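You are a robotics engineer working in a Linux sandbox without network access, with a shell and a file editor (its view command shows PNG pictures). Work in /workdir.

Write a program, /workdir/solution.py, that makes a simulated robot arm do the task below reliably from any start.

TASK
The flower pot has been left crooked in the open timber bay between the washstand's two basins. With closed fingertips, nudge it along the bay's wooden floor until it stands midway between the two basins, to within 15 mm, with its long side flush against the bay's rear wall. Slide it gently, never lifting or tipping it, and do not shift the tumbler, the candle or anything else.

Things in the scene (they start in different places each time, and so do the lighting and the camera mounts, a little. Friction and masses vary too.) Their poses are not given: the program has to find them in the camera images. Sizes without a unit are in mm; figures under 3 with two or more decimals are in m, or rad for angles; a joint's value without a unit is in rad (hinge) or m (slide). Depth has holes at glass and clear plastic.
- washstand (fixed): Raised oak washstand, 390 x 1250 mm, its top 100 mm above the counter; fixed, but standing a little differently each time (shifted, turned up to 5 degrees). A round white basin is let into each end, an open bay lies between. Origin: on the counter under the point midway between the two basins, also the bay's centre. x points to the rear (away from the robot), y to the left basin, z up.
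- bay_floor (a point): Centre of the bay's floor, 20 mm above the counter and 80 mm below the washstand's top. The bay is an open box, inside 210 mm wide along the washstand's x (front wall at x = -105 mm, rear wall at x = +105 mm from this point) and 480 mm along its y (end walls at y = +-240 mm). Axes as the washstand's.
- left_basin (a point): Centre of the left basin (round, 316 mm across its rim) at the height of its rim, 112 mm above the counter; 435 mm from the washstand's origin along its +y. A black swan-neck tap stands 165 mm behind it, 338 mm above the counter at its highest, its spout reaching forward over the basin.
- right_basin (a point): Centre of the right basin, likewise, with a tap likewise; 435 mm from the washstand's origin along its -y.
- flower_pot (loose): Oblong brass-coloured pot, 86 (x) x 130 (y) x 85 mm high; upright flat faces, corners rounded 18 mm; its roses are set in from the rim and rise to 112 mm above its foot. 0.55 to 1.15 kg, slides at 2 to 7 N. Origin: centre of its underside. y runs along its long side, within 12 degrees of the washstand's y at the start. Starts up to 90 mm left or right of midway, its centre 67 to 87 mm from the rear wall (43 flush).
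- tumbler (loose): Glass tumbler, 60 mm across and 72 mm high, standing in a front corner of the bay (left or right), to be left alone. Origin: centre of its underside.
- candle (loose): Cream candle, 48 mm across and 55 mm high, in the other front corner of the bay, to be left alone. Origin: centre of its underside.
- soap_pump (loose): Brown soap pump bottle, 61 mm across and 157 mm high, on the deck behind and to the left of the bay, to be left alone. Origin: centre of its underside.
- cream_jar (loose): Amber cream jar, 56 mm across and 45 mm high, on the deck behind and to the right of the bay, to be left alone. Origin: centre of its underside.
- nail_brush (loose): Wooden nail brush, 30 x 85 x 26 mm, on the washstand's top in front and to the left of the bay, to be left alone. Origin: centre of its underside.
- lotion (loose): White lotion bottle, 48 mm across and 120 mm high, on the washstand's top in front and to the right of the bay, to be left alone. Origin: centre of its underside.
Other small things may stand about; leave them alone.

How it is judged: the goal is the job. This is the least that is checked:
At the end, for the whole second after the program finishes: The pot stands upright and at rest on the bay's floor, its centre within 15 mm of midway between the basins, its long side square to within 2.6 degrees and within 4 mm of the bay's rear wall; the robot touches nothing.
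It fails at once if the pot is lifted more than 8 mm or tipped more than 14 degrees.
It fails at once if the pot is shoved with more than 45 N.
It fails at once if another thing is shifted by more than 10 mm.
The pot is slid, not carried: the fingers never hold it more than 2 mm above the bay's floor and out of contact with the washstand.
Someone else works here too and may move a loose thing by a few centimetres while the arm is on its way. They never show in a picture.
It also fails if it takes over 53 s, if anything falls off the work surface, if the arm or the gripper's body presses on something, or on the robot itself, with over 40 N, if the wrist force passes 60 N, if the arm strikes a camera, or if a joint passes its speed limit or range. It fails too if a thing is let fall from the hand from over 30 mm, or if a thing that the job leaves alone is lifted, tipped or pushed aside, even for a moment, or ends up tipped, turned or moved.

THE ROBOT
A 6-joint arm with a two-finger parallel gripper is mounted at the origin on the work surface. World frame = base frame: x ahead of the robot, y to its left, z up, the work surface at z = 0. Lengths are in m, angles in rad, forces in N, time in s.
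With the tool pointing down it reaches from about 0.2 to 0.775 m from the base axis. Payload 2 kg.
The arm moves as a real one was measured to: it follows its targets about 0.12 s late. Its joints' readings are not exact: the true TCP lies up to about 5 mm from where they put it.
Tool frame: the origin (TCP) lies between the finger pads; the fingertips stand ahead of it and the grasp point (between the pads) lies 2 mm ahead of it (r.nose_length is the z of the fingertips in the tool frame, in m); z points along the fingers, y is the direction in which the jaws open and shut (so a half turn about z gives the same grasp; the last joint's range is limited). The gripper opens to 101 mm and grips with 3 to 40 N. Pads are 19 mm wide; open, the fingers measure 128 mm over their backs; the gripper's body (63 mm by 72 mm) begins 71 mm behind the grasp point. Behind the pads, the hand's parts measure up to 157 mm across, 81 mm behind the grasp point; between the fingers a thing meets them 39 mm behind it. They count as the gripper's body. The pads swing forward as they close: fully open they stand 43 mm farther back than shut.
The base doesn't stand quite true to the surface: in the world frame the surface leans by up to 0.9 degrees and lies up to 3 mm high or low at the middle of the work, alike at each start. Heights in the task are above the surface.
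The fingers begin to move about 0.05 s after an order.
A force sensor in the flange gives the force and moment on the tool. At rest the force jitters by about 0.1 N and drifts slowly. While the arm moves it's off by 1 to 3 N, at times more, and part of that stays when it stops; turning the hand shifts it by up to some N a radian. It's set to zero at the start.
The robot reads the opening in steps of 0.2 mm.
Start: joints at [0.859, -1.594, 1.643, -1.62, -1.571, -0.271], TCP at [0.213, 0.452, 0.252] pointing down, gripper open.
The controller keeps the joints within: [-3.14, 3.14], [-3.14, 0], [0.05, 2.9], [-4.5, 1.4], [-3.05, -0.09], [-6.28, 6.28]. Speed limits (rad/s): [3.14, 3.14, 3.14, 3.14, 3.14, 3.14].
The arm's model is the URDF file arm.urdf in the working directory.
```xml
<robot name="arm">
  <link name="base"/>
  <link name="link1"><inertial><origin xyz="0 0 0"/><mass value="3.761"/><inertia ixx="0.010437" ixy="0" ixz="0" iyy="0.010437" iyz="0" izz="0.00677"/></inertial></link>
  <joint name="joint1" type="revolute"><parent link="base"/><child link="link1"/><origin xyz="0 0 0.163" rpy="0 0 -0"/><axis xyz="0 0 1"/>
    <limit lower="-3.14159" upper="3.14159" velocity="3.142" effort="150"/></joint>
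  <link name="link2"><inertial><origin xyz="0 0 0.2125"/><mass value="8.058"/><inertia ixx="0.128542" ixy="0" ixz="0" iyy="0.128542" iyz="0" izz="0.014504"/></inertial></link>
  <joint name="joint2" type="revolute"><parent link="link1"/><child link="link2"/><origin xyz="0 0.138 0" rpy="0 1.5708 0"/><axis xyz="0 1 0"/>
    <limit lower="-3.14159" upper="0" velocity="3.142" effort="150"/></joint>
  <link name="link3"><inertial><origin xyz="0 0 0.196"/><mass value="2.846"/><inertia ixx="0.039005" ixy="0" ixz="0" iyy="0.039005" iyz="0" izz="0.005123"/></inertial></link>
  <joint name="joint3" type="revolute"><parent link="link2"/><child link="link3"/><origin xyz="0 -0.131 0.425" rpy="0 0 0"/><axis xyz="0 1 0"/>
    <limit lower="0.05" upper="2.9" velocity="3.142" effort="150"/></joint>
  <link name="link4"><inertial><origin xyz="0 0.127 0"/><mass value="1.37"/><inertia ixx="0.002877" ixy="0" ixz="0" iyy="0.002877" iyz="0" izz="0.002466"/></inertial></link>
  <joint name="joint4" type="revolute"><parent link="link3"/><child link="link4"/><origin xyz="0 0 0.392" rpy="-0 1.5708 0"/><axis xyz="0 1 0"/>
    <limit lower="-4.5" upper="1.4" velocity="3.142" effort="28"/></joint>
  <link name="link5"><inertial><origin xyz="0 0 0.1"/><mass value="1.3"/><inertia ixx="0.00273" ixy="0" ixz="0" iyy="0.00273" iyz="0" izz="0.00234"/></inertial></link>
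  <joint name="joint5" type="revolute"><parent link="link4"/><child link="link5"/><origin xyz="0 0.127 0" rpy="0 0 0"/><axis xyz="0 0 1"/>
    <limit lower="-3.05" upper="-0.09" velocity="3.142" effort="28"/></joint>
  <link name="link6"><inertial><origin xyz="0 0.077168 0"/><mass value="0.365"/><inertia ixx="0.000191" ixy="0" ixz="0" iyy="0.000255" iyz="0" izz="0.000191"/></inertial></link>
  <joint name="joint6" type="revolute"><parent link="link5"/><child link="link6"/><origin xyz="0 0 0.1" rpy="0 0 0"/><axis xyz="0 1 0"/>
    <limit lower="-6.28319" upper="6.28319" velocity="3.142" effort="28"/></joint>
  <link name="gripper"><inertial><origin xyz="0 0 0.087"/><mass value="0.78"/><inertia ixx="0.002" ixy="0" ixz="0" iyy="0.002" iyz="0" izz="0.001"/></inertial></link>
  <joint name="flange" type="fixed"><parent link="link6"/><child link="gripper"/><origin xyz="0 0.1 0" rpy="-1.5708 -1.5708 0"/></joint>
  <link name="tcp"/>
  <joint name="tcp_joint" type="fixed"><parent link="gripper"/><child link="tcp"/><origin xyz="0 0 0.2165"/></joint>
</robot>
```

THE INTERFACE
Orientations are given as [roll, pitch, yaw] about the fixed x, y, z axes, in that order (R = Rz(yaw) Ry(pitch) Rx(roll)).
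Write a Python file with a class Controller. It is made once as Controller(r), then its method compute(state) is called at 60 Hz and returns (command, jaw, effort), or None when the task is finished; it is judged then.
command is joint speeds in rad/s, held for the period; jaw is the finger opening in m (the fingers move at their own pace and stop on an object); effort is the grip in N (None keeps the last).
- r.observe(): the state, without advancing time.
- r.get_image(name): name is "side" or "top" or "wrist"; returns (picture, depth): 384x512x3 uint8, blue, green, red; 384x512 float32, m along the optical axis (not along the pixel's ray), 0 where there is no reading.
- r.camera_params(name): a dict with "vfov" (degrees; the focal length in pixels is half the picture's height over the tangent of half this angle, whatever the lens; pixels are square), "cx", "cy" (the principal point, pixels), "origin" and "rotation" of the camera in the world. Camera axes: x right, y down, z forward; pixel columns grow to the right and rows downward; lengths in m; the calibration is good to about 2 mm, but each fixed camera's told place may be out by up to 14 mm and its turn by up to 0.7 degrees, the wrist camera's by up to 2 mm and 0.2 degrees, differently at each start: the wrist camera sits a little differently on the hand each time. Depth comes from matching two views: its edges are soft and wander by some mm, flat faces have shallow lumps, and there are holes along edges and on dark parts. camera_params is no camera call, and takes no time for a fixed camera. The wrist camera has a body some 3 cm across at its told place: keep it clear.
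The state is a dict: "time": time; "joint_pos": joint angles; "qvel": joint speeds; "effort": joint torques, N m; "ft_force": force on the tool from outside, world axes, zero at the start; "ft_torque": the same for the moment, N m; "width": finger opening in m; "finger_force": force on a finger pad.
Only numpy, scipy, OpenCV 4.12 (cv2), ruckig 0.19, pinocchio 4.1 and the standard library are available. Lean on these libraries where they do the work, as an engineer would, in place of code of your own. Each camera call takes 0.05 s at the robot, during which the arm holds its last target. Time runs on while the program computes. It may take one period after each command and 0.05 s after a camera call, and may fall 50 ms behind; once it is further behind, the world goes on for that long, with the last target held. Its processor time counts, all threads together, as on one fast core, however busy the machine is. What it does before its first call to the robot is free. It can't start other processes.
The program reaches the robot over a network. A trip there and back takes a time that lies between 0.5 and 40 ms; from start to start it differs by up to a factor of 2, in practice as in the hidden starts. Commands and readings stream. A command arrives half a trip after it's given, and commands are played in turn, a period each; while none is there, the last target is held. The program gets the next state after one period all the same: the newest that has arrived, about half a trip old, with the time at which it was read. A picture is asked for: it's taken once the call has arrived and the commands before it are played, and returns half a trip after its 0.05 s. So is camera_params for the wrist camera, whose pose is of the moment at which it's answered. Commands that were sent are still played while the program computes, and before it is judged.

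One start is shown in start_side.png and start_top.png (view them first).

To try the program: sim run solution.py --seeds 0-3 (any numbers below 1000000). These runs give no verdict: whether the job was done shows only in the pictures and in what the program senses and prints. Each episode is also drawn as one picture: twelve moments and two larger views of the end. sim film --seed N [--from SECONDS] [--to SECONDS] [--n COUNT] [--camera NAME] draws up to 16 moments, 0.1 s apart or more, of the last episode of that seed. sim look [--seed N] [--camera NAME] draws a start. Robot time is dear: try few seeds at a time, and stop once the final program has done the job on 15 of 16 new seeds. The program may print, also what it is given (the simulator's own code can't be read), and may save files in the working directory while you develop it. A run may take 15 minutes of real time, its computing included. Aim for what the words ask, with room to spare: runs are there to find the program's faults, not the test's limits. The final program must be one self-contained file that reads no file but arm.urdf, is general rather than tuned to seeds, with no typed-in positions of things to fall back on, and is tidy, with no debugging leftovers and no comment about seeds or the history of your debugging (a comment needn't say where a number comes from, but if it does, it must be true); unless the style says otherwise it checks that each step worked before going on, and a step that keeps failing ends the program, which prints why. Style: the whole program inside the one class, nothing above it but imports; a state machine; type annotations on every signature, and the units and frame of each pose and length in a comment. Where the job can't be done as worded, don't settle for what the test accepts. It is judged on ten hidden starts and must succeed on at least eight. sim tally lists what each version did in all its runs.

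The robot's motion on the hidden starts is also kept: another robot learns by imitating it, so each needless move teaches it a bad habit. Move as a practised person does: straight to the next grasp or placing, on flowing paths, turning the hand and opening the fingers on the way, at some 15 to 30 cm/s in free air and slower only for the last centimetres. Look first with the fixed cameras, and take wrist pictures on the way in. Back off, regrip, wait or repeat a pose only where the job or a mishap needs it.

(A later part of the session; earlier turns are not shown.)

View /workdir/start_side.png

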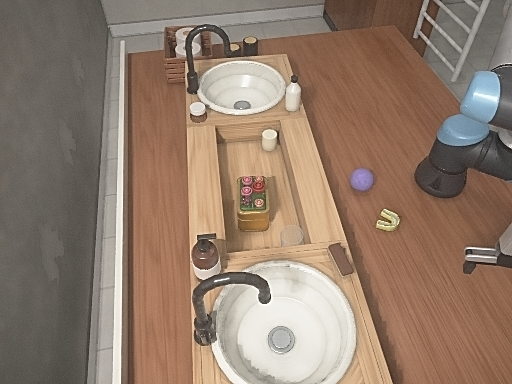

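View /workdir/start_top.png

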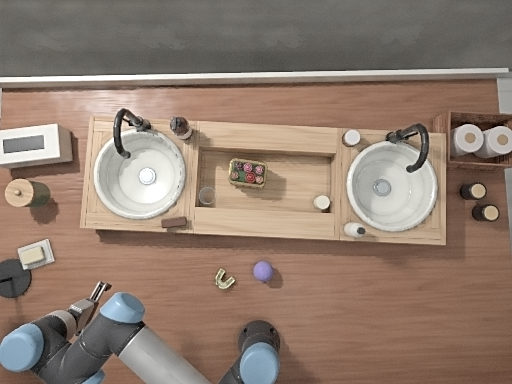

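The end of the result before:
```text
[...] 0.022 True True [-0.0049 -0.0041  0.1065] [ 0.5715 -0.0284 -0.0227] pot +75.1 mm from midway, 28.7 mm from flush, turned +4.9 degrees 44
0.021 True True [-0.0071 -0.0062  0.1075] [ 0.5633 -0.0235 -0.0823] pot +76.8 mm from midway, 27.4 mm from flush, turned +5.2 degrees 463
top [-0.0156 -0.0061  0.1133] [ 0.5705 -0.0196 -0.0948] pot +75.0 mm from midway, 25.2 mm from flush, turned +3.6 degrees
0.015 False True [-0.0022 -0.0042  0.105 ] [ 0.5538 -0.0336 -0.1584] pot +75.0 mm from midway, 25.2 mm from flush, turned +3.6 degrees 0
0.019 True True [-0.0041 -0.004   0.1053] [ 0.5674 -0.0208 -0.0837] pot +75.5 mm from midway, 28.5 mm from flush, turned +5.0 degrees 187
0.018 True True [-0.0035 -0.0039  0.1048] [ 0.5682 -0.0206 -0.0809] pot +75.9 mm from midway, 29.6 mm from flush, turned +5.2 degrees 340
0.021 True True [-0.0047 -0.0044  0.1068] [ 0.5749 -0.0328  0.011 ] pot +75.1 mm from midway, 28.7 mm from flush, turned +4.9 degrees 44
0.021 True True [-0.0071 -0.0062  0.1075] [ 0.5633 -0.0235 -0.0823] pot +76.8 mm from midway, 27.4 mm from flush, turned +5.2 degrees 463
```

```bash
cd /workdir; cat > dev/wrap.txt <<'E'

import pickle, os, time as _t
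Base = Controller
class Controller(Base):
    def __init__(s, r):
        super().__init__(r); s.log=[]; s.pics=[]; s.last=None; s.extra=None
        gi=r.get_image
        outer=s
        class P:
            nose_length=r.nose_length
            def observe(_): return r.observe()
            def camera_params(_,n): return r.camera_params(n)
            def get_image(_,n):
                a=r.observe(); im=r.get_image(n); b=r.observe()
                outer.pics.append((n,im,a,b,outer.state.__name__ if outer.state else 'end')); return im
        s.r=P()
    def show(s,tag):
        print(f"{s.sensed['time']:.2f} {tag} bay {(s.bay[:2]*1000).round(1)} {np.degrees(s.bay[2]):.2f} z {s.deck@np.r_[s.bay[:2],1]*1000:.1f} end {s.end_wall_seen} | {s.describe_pot()} cl {len(s.clutter)}")
    def find_scene(s,v):
        o=super().find_scene(v); s.show(f'top {o}'); s.top=s.r.camera_params('top'); s.wp=None; return o
    def place_bay(s,v):
        super().place_bay(v)
        if not getattr(s,'ins',0): s.show('survey')
    def inspect(s):
        s.ins=1; o=super().inspect(); s.ins=0; s.show(f'inspect {o}'); return o
    def begin_withdrawal(s,firm):
        print(f"{s.sensed['time']:.2f} end of push hd {s.heading:.1f} firm {firm} F {s.force().round(1)} past end {1000*(s.planned_pose(s.clock)-s.stroke.end)[:2]@[np.cos(s.stroke.end[3]),np.sin(s.stroke.end[3])]:.1f} in {s.state.__name__}")
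        super().begin_withdrawal(firm)
    def compute(s, st):
        o=super().compute(st)
        s.log.append((st,s.state.__name__ if s.state else 'end',s.planned_pose(s.clock),s.force_zero.copy(),s.tool_pose(st['joint_pos'])))
        if o is None:
            s.inspect()
            s.r.get_image('side')
            pickle.dump(dict(log=s.log,pics=s.pics,top=s.top,mount=s.mount,lens=s.lenses['wrist'][[0,-1]][:,[0,-1]],bay=s.bay,deck=s.deck),open(f"/workdir/dev/r_{s.top['origin'][0]*1e6:.0f}.pkl",'wb'))
            print('file',f"{s.top['origin'][0]*1e6:.0f}")
        return o
E
cat > dev/go.sh <<'E'
cd /workdir; cat solution.py dev/wrap.txt > dev/t.py; sim run dev/t.py --seeds $1
E
bash dev/go.sh 0-2
```

```text
seed 0: ran (12.25 s)
  peaks (forces smoothed over 0.04 s; joint_speed as a share of its limit): {'wrist_N': 25.89, 'joint_speed': 0.66}
  printed:
    0.00 top True bay [570.5 -19.6] -5.43 z 104.5 end False | pot +75.0 mm from midway, 25.2 mm from flush, turned +3.6 degrees cl 0
    1.78 survey bay [567.3 -19.4] -4.44 z 102.8 end True | pot +75.0 mm from midway, 25.2 mm from flush, turned +3.6 degrees cl 0
    2.17 inspect True bay [568.  -21.3] -4.40 z 103.0 end True | pot +76.5 mm from midway, 29.4 mm from flush, turned +5.0 degrees cl 245
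    5.22 end of push hd -1.6 firm False F [-0.   1.7  1.1] past end -0.0 in push
    7.04 inspect True bay [564. -23.] -4.42 z 103.6 end True | pot +3.1 mm from midway, 27.9 mm from flush, turned -0.3 degrees cl 477
    9.72 end of push hd 0.0 firm True F [-14.4   1.1  10.8] past end 2.5 in seat
    10.62 inspect True bay [563.8 -23. ] -4.78 z 103.5 end True | pot +0.6 mm from midway, 1.4 mm from flush, turned +0.3 degrees cl 630
    Done: pot +0.6 mm from midway, 1.4 mm from flush, turned +0.3 degrees.
    10.84 inspect True bay [563.7 -23. ] -4.81 z 103.6 end True | pot +0.2 mm from midway, 1.1 mm from flush, turned -0.2 degrees cl 634
    file 480280
seed 1: ran (11.82 s)
  peaks (forces smoothed over 0.04 s; joint_speed as a share of its limit): {'wrist_N': 23.31, 'joint_speed': 0.63}
  printed:
    0.00 top True bay [547.9  59.1] 4.65 z 97.1 end False | pot -14.6 mm from midway, 35.1 mm from flush, turned -0.7 degrees cl 0
    1.39 survey bay [558.9  40.8] 4.67 z 102.6 end True | pot -14.6 mm from midway, 35.1 mm from flush, turned -0.7 degrees cl 0
    2.54 inspect True bay [557.9  40.7] 5.06 z 101.6 end True | pot -15.7 mm from midway, 36.1 mm from flush, turned -1.8 degrees cl 133
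    4.46 end of push hd 1.6 firm False F [ 0.1 -2.3  0.8] past end 0.0 in push
    6.28 inspect True bay [559.2  40.8] 4.21 z 105.8 end True | pot +2.7 mm from midway, 39.8 mm from flush, turned +0.2 degrees cl 875
    9.30 end of push hd 0.0 firm True F [-13.1  -3.3   6.8] past end 3.3 in seat
    10.20 inspect True bay [559.6  40.9] 4.84 z 102.0 end True | pot -0.7 mm from midway, 1.7 mm from flush, turned +0.0 degrees cl 701
    Done: pot -0.7 mm from midway, 1.7 mm from flush, turned +0.0 degrees.
    10.42 inspect True bay [559.7  40.9] 4.81 z 102.0 end True | pot -0.4 mm from midway, 1.3 mm from flush, turned +0.3 degrees cl 717
    file 453050
seed 2: ran (11.85 s)
  peaks (forces smoothed over 0.04 s; joint_speed as a share of its limit): {'wrist_N': 27.35, 'joint_speed': 0.67}
  printed:
    0.00 top True bay [561.2 -14.6] -4.44 z 111.4 end False | pot +41.4 mm from midway, 29.8 mm from flush, turned -9.1 degrees cl 0
    1.79 survey bay [552.9 -17.1] -3.74 z 102.4 end True | pot +41.4 mm from midway, 29.8 mm from flush, turned -9.1 degrees cl 0
    2.23 inspect True bay [553.7 -18.5] -3.88 z 102.3 end True | pot +43.9 mm from midway, 33.5 mm from flush, turned -11.0 degrees cl 145
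    4.72 end of push hd -1.6 firm False F [0.4 2.2 1.2] past end 0.0 in push
    6.54 inspect True bay [550.5 -20.3] -3.89 z 102.6 end True | pot +3.0 mm from midway, 32.1 mm from flush, turned -0.1 degrees cl 542
    9.34 end of push hd 0.0 firm True F [-14.7   1.   11.7] past end 2.9 in seat
    10.24 inspect True bay [550.2 -20.3] -4.19 z 103.4 end True | pot -0.2 mm from midway, 1.2 mm from flush, turned -0.1 degrees cl 721
    Done: pot -0.2 mm from midway, 1.2 mm from flush, turned -0.1 degrees.
    10.45 inspect True bay [550.4 -20.3] -4.13 z 102.4 end True | pot -0.0 mm from midway, 1.6 mm from flush, turned +0.5 degrees cl 697
    file 471654
seed 0 drawn, picture: /workdir/pics/film_8_0.png
seed 1 drawn, picture: /workdir/pics/film_8_1.png
seed 2 drawn, picture: /workdir/pics/film_8_2.png
3 run
```

View /workdir/pics/film_8_2.png

```bash
cd /workdir; cat > dev/pl.py <<'E'
import pickle,sys,numpy as np,cv2
np.set_printoptions(precision=1,suppress=True,linewidth=160)
d=pickle.load(open(f'dev/r_{sys.argv[1]}.pkl','rb'))
t0,t1,k=float(sys.argv[2]),float(sys.argv[3]),int(sys.argv[4])
pp=None
for st,n,p,z,M in d['log'][::k]:
    tip=M[:3,3]+0.017*M[:3,2]
    if t0<st['time']<t1: print(f"{st['time']:.2f} {n:9s}",p[:3]*1000,round(np.degrees(p[3])),(tip-p[:3])*1000,'v',0 if pp is None else round(np.linalg.norm(tip-pp[0])/(st['time']-pp[1])*1000),'F',st['ft_force']-z, round(st['finger_force'],1),round(st['width']*1000,1))
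    pp=tip,st['time']
o=[im[0] for n,im,*_ in d['pics'] if n!='top']
dd=[cv2.applyColorMap(np.clip((im[1]-.15)/.3*255,0,255).astype(np.uint8),cv2.COLORMAP_TURBO)*(im[1]>0)[...,None].astype(np.uint8) for n,im,*_ in d['pics'] if n!='top']
cv2.imwrite('dev/a.png',np.vstack([np.hstack(o[:4]),np.hstack(dd[:4])]))
E
python3 dev/pl.py 471654 8.6 9.9 2;python3 dev/pl.py 471654 0 9 8;  python3 dev/pl.py 453050 0 0 1
```

View /workdir/dev/a.png

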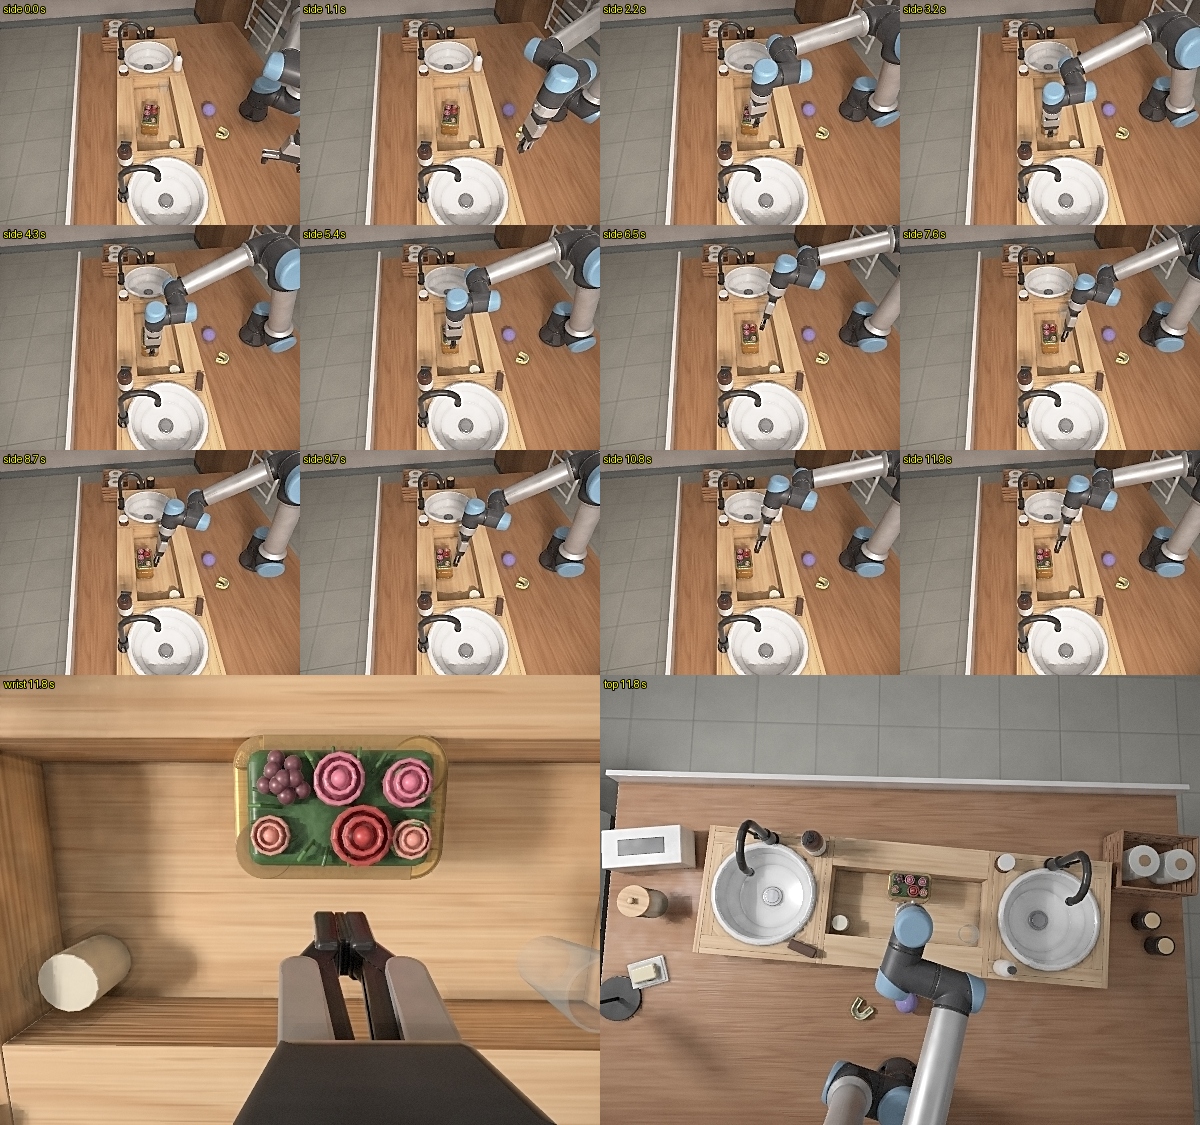

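```text
8.61 seat      [557.4 -16.8  54.5] -4 [-1.4  0.2 -0. ] v 13 F [-2.6  0.3  2.1] 1.5 0.0
8.64 seat      [557.7 -16.8  54.5] -4 [-1.3  0.1 -0. ] v 11 F [-2.6 -0.2  2.5] 1.4 0.0
8.68 seat      [557.9 -16.8  54.5] -4 [-1.2  0.1 -0. ] v 10 F [-2.6  0.9  2.6] 1.5 0.0
8.71 seat      [558.2 -16.8  54.5] -4 [-1.2  0.1 -0. ] v 9 F [-2.7  0.5  2. ] 1.5 0.0
8.74 seat      [558.5 -16.8  54.5] -4 [-1.2  0.1 -0. ] v 9 F [-2.5  0.6  1.9] 1.5 0.0
8.78 seat      [558.7 -16.9  54.5] -4 [-1.2  0.1 -0. ] v 8 F [-2.7  0.3  2.4] 1.4 0.0
8.81 seat      [559.  -16.9  54.5] -4 [-1.2  0.1 -0. ] v 8 F [-2.3 -0.2  2.5] 1.4 0.0
8.84 seat      [559.3 -16.9  54.5] -4 [-1.2  0.1 -0. ] v 8 F [-2.7  0.4  2.8] 1.4 0.0
8.88 seat      [559.5 -16.9  54.5] -4 [-1.2  0.1 -0. ] v 8 F [-2.4  0.4  2.1] 1.4 0.0
8.91 seat      [559.8 -16.9  54.5] -4 [-1.2  0.1 -0. ] v 8 F [-2.6  0.7  2.3] 1.4 0.0
8.94 seat      [560.1 -17.   54.5] -4 [-1.2  0.1 -0. ] v 8 F [-2.6  0.6  2.1] 1.4 0.0
8.97 seat      [560.3 -17.   54.5] -4 [-1.2  0.1 -0. ] v 8 F [-2.3  0.3  2.3] 1.4 0.0
9.01 seat      [560.6 -17.   54.5] -4 [-1.2  0.1 -0. ] v 8 F [-3.   0.7  2.3] 1.4 0.0
9.04 seat      [560.9 -17.   54.5] -4 [-1.2  0.1 -0. ] v 8 F [-2.5  0.2  2.2] 1.4 0.0
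9.07 seat      [561.1 -17.   54.5] -4 [-1.2  0.1 -0. ] v 8 F [-3.1  0.6  2.5] 1.4 0.0
9.11 seat      [561.4 -17.   54.5] -4 [-1.2  0.1 -0. ] v 8 F [-3.   0.8  2.2] 1.4 0.0
9.14 seat      [561.7 -17.1  54.5] -4 [-1.2  0.1 -0. ] v 8 F [-2.4  0.3  2. ] 1.4 0.0
9.18 seat      [561.9 -17.1  54.5] -4 [-1.2  0.1 -0. ] v 8 F [-2.6  0.5  1.9] 1.4 0.0
9.21 seat      [562.2 -17.1  54.5] -4 [-1.2  0.1 -0. ] v 8 F [-2.7  0.3  1.9] 1.4 0.0
9.24 seat      [562.5 -17.1  54.5] -4 [-1.2  0.1 -0. ] v 7 F [-5.5  0.6  3.5] 2.8 0.0
9.28 seat      [562.7 -17.1  54.5] -4 [-1.4  0.  -0.1] v 4 F [-7.4 -0.2  5.9] 4.1 0.0
9.31 seat      [563.  -17.2  54.5] -4 [-1.5  0.  -0.1] v 4 F [-11.8   0.8   9.4] 6.1 0.0
9.34 withdraw  [563.1 -17.2  54.5] -4 [-1.5  0.  -0.1] v 3 F [-15.8   1.2  12.6] 8.0 0.0
9.38 withdraw  [563.  -17.2  54.5] -4 [-1.3  0.  -0.2] v 3 F [-19.5   1.4  15.4] 9.9 0.0
9.41 withdraw  [562.6 -17.1  54.5] -4 [-0.8 -0.  -0.2] v 2 F [-22.4   1.8  17.7] 11.2 0.0
9.44 withdraw  [561.6 -17.1  54.5] -4 [ 0.2 -0.1 -0.2] v 0 F [-22.5   1.6  17.9] 11.5 0.0
9.47 withdraw  [560.  -17.   54.5] -4 [ 1.7 -0.2 -0.1] v 2 F [-19.4   1.4  15.3] 10.0 0.0
9.51 withdraw  [558.1 -16.8  54.5] -4 [ 3.4 -0.4 -0.1] v 6 F [-11.8   0.3   9.1] 6.1 0.0
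9.54 withdraw  [556.2 -16.7  54.8] -4 [ 4.9 -0.4 -0.4] v 13 F [-1.7 -0.6  0.9] 1.0 0.0
9.57 withdraw  [554.3 -16.6  55.5] -4 [ 6.1 -0.5 -0.9] v 21 F [ 0.7 -0.3 -0. ] 0.0 0.0
9.61 withdraw  [552.7 -16.5  56.8] -4 [ 6.3 -0.5 -2.2] v 40 F [0.7 0.2 0.1] 0.0 -0.0
9.64 withdraw  [551.7 -16.4  59.1] -4 [ 5.6 -0.4 -4.3] v 51 F [ 1.2 -0.4  0.2] 0.0 -0.0
9.68 withdraw  [551.3 -16.4  62.3] -4 [ 4.4 -0.3 -7. ] v 53 F [ 0.3  0.8 -0.2] 0.0 -0.0
9.71 withdraw  [551.2 -16.4  66.6] -4 [  3.1  -0.2 -10.1] v 56 F [ 0.9 -0.4 -0.7] 0.0 -0.0
9.74 withdraw  [551.2 -16.4  71.8] -4 [  1.8  -0.1 -13.6] v 64 F [ 0.8  0.  -1.4] 0.0 -0.0
9.78 withdraw  [551.2 -16.4  78.1] -4 [  1.   -0.  -17.2] v 82 F [ 0.  -0.3 -1.3] 0.0 -0.0
9.81 withdraw  [551.2 -16.4  85.1] -4 [  0.5   0.  -20.7] v 106 F [ 0.2 -0.  -1.9] 0.0 -0.0
9.84 withdraw  [551.2 -16.4  92.7] -4 [  0.2   0.  -23.9] v 133 F [ 0.2 -0.2 -1.2] 0.0 -0.0
9.88 withdraw  [551.2 -16.4 100.7] -4 [  0.    0.  -26.6] v 161 F [-0.2  0.4 -1.7] 0.0 -0.0
0.19 approach  [215.9 450.  234.5] 64 [-2.4  2.   0.4] v 1 F [ 0.3  0.3 -0.1] 0.0 96.0
0.33 approach  [228.7 439.2 232.3] 59 [-11.5   9.7   2. ] v 37 F [-1.   0.6 -0. ] 0.0 82.8
0.46 approach  [252.8 418.8 228.1] 49 [-21.9  18.7   3.8] v 135 F [-0.8  0.2 -1. ] 0.0 64.2
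0.59 approach  [281.  394.9 223.2] 38 [-26.3  22.6   4.6] v 235 F [-0.3  0.   0.4] 0.0 41.3
0.72 approach  [309.2 371.  218.3] 27 [-26.9  23.2   4.8] v 274 F [-1.1 -1.2  0.3] 0.0 23.8
0.86 approach  [337.5 347.1 213.4] 15 [-26.9  23.3   4.8] v 279 F [ 0.6 -1.1 -0.1] 0.0 6.9
0.99 approach  [365.7 323.2 208.4] 4 [-27.   23.3   4.8] v 280 F [-1.  -0.2  0.8] 0.0 0.0
1.12 approach  [394.  299.3 203.5] -7 [-27.   23.3   4.8] v 280 F [-1.6 -1.   0.4] 0.0 -0.0
1.26 approach  [422.2 275.4 198.6] -18 [-27.   23.3   4.8] v 280 F [-2.8 -2.2 -0.5] 0.0 -0.0
1.39 approach  [450.5 251.5 193.7] -29 [-27.   23.3   4.8] v 280 F [-2.2 -1.9 -1.4] 0.0 -0.0
1.52 approach  [478.7 227.5 188.8] -41 [-27.   23.3   4.8] v 280 F [-1.8 -0.3 -1.7] 0.0 -0.0
1.66 approach  [507.  203.6 183.9] -52 [-27.1  23.3   4.9] v 280 F [-3.7 -0.8 -0.6] 0.0 -0.0
1.79 approach  [535.2 179.7 178.9] -63 [-27.1  23.3   4.9] v 280 F [-3.5 -0.3 -0.7] 0.0 -0.0
1.98 approach  [563.5 155.8 174. ] -74 [-25.1  21.5   4.5] v 219 F [-5.   1.3 -1.1] 0.0 -0.0
2.11 approach  [590.2 133.2 169.4] -85 [-25.4  21.9   4.8] v 261 F [-2.7 -0.3 -1.5] 0.0 -0.0
2.29 descend   [607.8 118.3 166.3] -92 [-10.3   8.9   1.8] v 236 F [ 2.6 -0.7 -0.4] 0.0 -0.0
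2.42 descend   [610.3 113.3 162.8] -94 [-2.6  4.9  3.2] v 104 F [0.1 1.  0.8] 0.0 -0.0
2.56 descend   [603.5 113.  156. ] -94 [5.3 0.7 6.1] v 45 F [ 0.6 -0.   1. ] 0.0 -0.0
2.69 descend   [601.7 113.  141.5] -94 [ 2.3  0.1 13.4] v 65 F [-0.5  0.1  1.2] 0.0 -0.0
2.83 descend   [601.7 113.  113.9] -94 [ 0.6  0.1 25.6] v 117 F [-1.4 -0.1  0.5] 0.0 -0.0
2.96 descend   [601.7 113.   82.2] -94 [ 0.4  0.  29.9] v 205 F [-0.5 -0.2  1. ] 0.0 -0.0
3.09 descend   [601.7 113.   60.3] -94 [ 0.1  0.  21.6] v 226 F [ 0.3  0.8 -0.1] 0.0 -0.0
3.23 push      [601.7 113.   53.4] -94 [-0.2 -0.   7.9] v 154 F [ 0.  -0.4 -0.3] 0.0 -0.0
3.36 push      [601.  110.9  53.2] -94 [0.5 1.8 1. ] v 53 F [0.3 0.3 0.6] 0.0 -0.0
3.49 push      [598.9 105.1  53.3] -94 [ 1.7  5.2 -0. ] v 21 F [-0.2  0.3  0.5] 0.0 -0.0
3.62 push      [596.7  98.8  53.3] -94 [ 2.1  6.  -0.1] v 44 F [ 0.1 -0.2  0.4] 0.0 -0.0
3.76 push      [594.5  92.5  53.4] -94 [ 2.1  6.  -0.1] v 49 F [-0.6  0.8  0.6] 0.0 -0.0
3.89 push      [592.3  86.2  53.4] -94 [ 2.2  6.4 -0.1] v 48 F [0.4 3.2 0.6] 1.2 -0.0
4.03 push      [590.1  79.9  53.5] -94 [ 2.1  6.4 -0.1] v 50 F [ 0.5  2.4 -0.1] 1.2 -0.0
4.16 push      [588.   73.6  53.5] -94 [ 2.1  6.4 -0.1] v 50 F [-0.9  3.   0.9] 1.2 -0.0
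4.29 push      [585.8  67.3  53.6] -94 [ 2.1  6.4 -0.1] v 50 F [0.6 3.3 0.1] 1.2 0.0
4.42 push      [583.6  61.   53.6] -94 [ 2.1  6.4 -0.1] v 50 F [-0.5  2.8  0.7] 1.2 0.0
4.56 push      [581.7  55.7  53.7] -94 [ 1.8  5.5 -0.1] v 50 F [0.4 2.9 0.7] 1.1 0.0
4.69 push      [581.2  54.3  53.7] -94 [0.6 1.9 0. ] v 39 F [0.3 2.1 1.5] 1.1 0.0
4.83 approach  [581.3  55.9  53.7] -94 [ 0. -1.  0.] v 11 F [0.7 2.8 0.4] 1.1 0.0
4.96 approach  [581.8  63.2  54.7] -94 [-0.4 -6.3 -1. ] v 15 F [-0.4 -0.2 -0.3] 0.0 -0.0
5.09 approach  [582.   66.3  65.8] -94 [ -0.4  -3.2 -10.1] v 49 F [ 0.3  0.2 -1. ] 0.0 -0.0
5.22 approach  [582.   66.3  91.9] -94 [ -0.3  -0.4 -24. ] v 95 F [-0.   0.4 -1.6] 0.0 -0.0
5.36 approach  [582.   66.3 123.9] -94 [  0.   -0.  -30.1] v 194 F [-0.1  0.8 -0.7] 0.0 -0.0
5.49 approach  [581.8  66.  147.6] -94 [  0.5   0.2 -23.3] v 229 F [-0.6  0.8  0.6] 0.0 -0.0
5.62 approach  [579.   62.5 156.2] -90 [ 3.   3.1 -9.5] v 168 F [0.2 0.5 1.4] 0.0 -0.0
5.76 approach  [571.8  53.6 156.8] -80 [ 6.8  8.  -1.5] v 75 F [1.2 0.1 1.3] 0.0 -0.0
5.89 approach  [562.4  41.9 156.9] -67 [ 9.  10.9 -0.3] v 87 F [ 0.9 -0.8  0.7] 0.0 -0.0
6.03 approach  [552.8  30.1 157.1] -54 [ 9.2 11.4 -0.1] v 110 F [0.2 0.2 1.2] 0.0 -0.0
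6.16 approach  [543.3  18.2 157.2] -41 [ 9.2 11.4 -0.1] v 114 F [ 0.3 -0.   0.4] 0.0 -0.0
6.29 approach  [533.7   6.3 157.4] -28 [ 9.2 11.4 -0.1] v 115 F [ 0.8 -1.1  0.4] 0.0 -0.0
6.42 approach  [524.4  -5.2 157.5] -16 [ 8.8 11.  -0.1] v 115 F [ 1.  -1.8 -0.1] 0.0 -0.0
6.61 descend   [518.  -13.1 157.6] -7 [ 3.7  4.5 -0.1] v 101 F [-0.5 -2.  -1.1] 0.0 -0.0
6.74 descend   [515.2 -12.5 157. ] -4 [ 2.7 -0.5  0.7] v 44 F [ 1.2 -0.7  0. ] 0.0 -0.0
6.88 descend   [514.5  -9.5 147.1] -4 [ 1.  -2.5  9. ] v 22 F [ 0.6 -0.8  1.9] 0.0 -0.0
7.01 descend   [514.5  -9.4 122. ] -4 [ 0.5 -0.5 22.9] v 85 F [ 0.9 -0.5  1.5] 0.0 -0.0
7.14 descend   [514.5  -9.4  90.1] -4 [ 0.5 -0.2 29.9] v 187 F [ 2.4 -0.4  1.6] 0.0 -0.0
7.28 descend   [514.5  -9.4  65.1] -4 [ 0.3 -0.1 24.2] v 230 F [ 0.7 -1.9  1.6] 0.0 -0.0
7.41 descend   [514.5  -9.4  55.4] -4 [-0.1  0.  10.5] v 176 F [ 0.  -1.  -0.4] 0.0 -0.0
7.54 push      [515.7  -9.6  54.7] -4 [-1.3  0.2  1.7] v 71 F [ 0.1  0.2 -0.3] 0.0 -0.0
7.67 push      [521.1 -10.6  54.7] -4 [-4.9  0.9  0.1] v 18 F [ 0.2 -0.2  0.1] 0.0 -0.0
7.81 push      [527.7 -11.7  54.6] -4 [-6.1  1.1  0.1] v 40 F [-0.5  0.1  0. ] 0.0 -0.0
7.94 push      [534.2 -12.9  54.6] -4 [-6.3  1.1  0.1] v 49 F [-0.1 -0.   0.1] 0.0 -0.0
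8.07 push      [540.8 -14.   54.6] -4 [-6.5  1.1 -0. ] v 49 F [-3.3  1.2  2.9] 1.4 0.0
8.21 push      [547.4 -15.2  54.5] -4 [-6.5  1.2 -0. ] v 50 F [-2.9  0.8  1.3] 1.4 0.0
8.34 push      [553.6 -16.2  54.5] -4 [-6.2  1.1 -0. ] v 50 F [-2.8  0.9  1.8] 1.4 0.0
8.47 seat      [556.3 -16.7  54.5] -4 [-3.1  0.5 -0.1] v 44 F [-1.4  0.2  1.8] 1.2 0.0
8.61 seat      [557.4 -16.8  54.5] -4 [-1.4  0.2 -0. ] v 21 F [-2.6  0.3  2.1] 1.5 0.0
8.74 seat      [558.5 -16.8  54.5] -4 [-1.2  0.1 -0. ] v 10 F [-2.5  0.6  1.9] 1.5 0.0
8.88 seat      [559.5 -16.9  54.5] -4 [-1.2  0.1 -0. ] v 8 F [-2.4  0.4  2.1] 1.4 0.0
```

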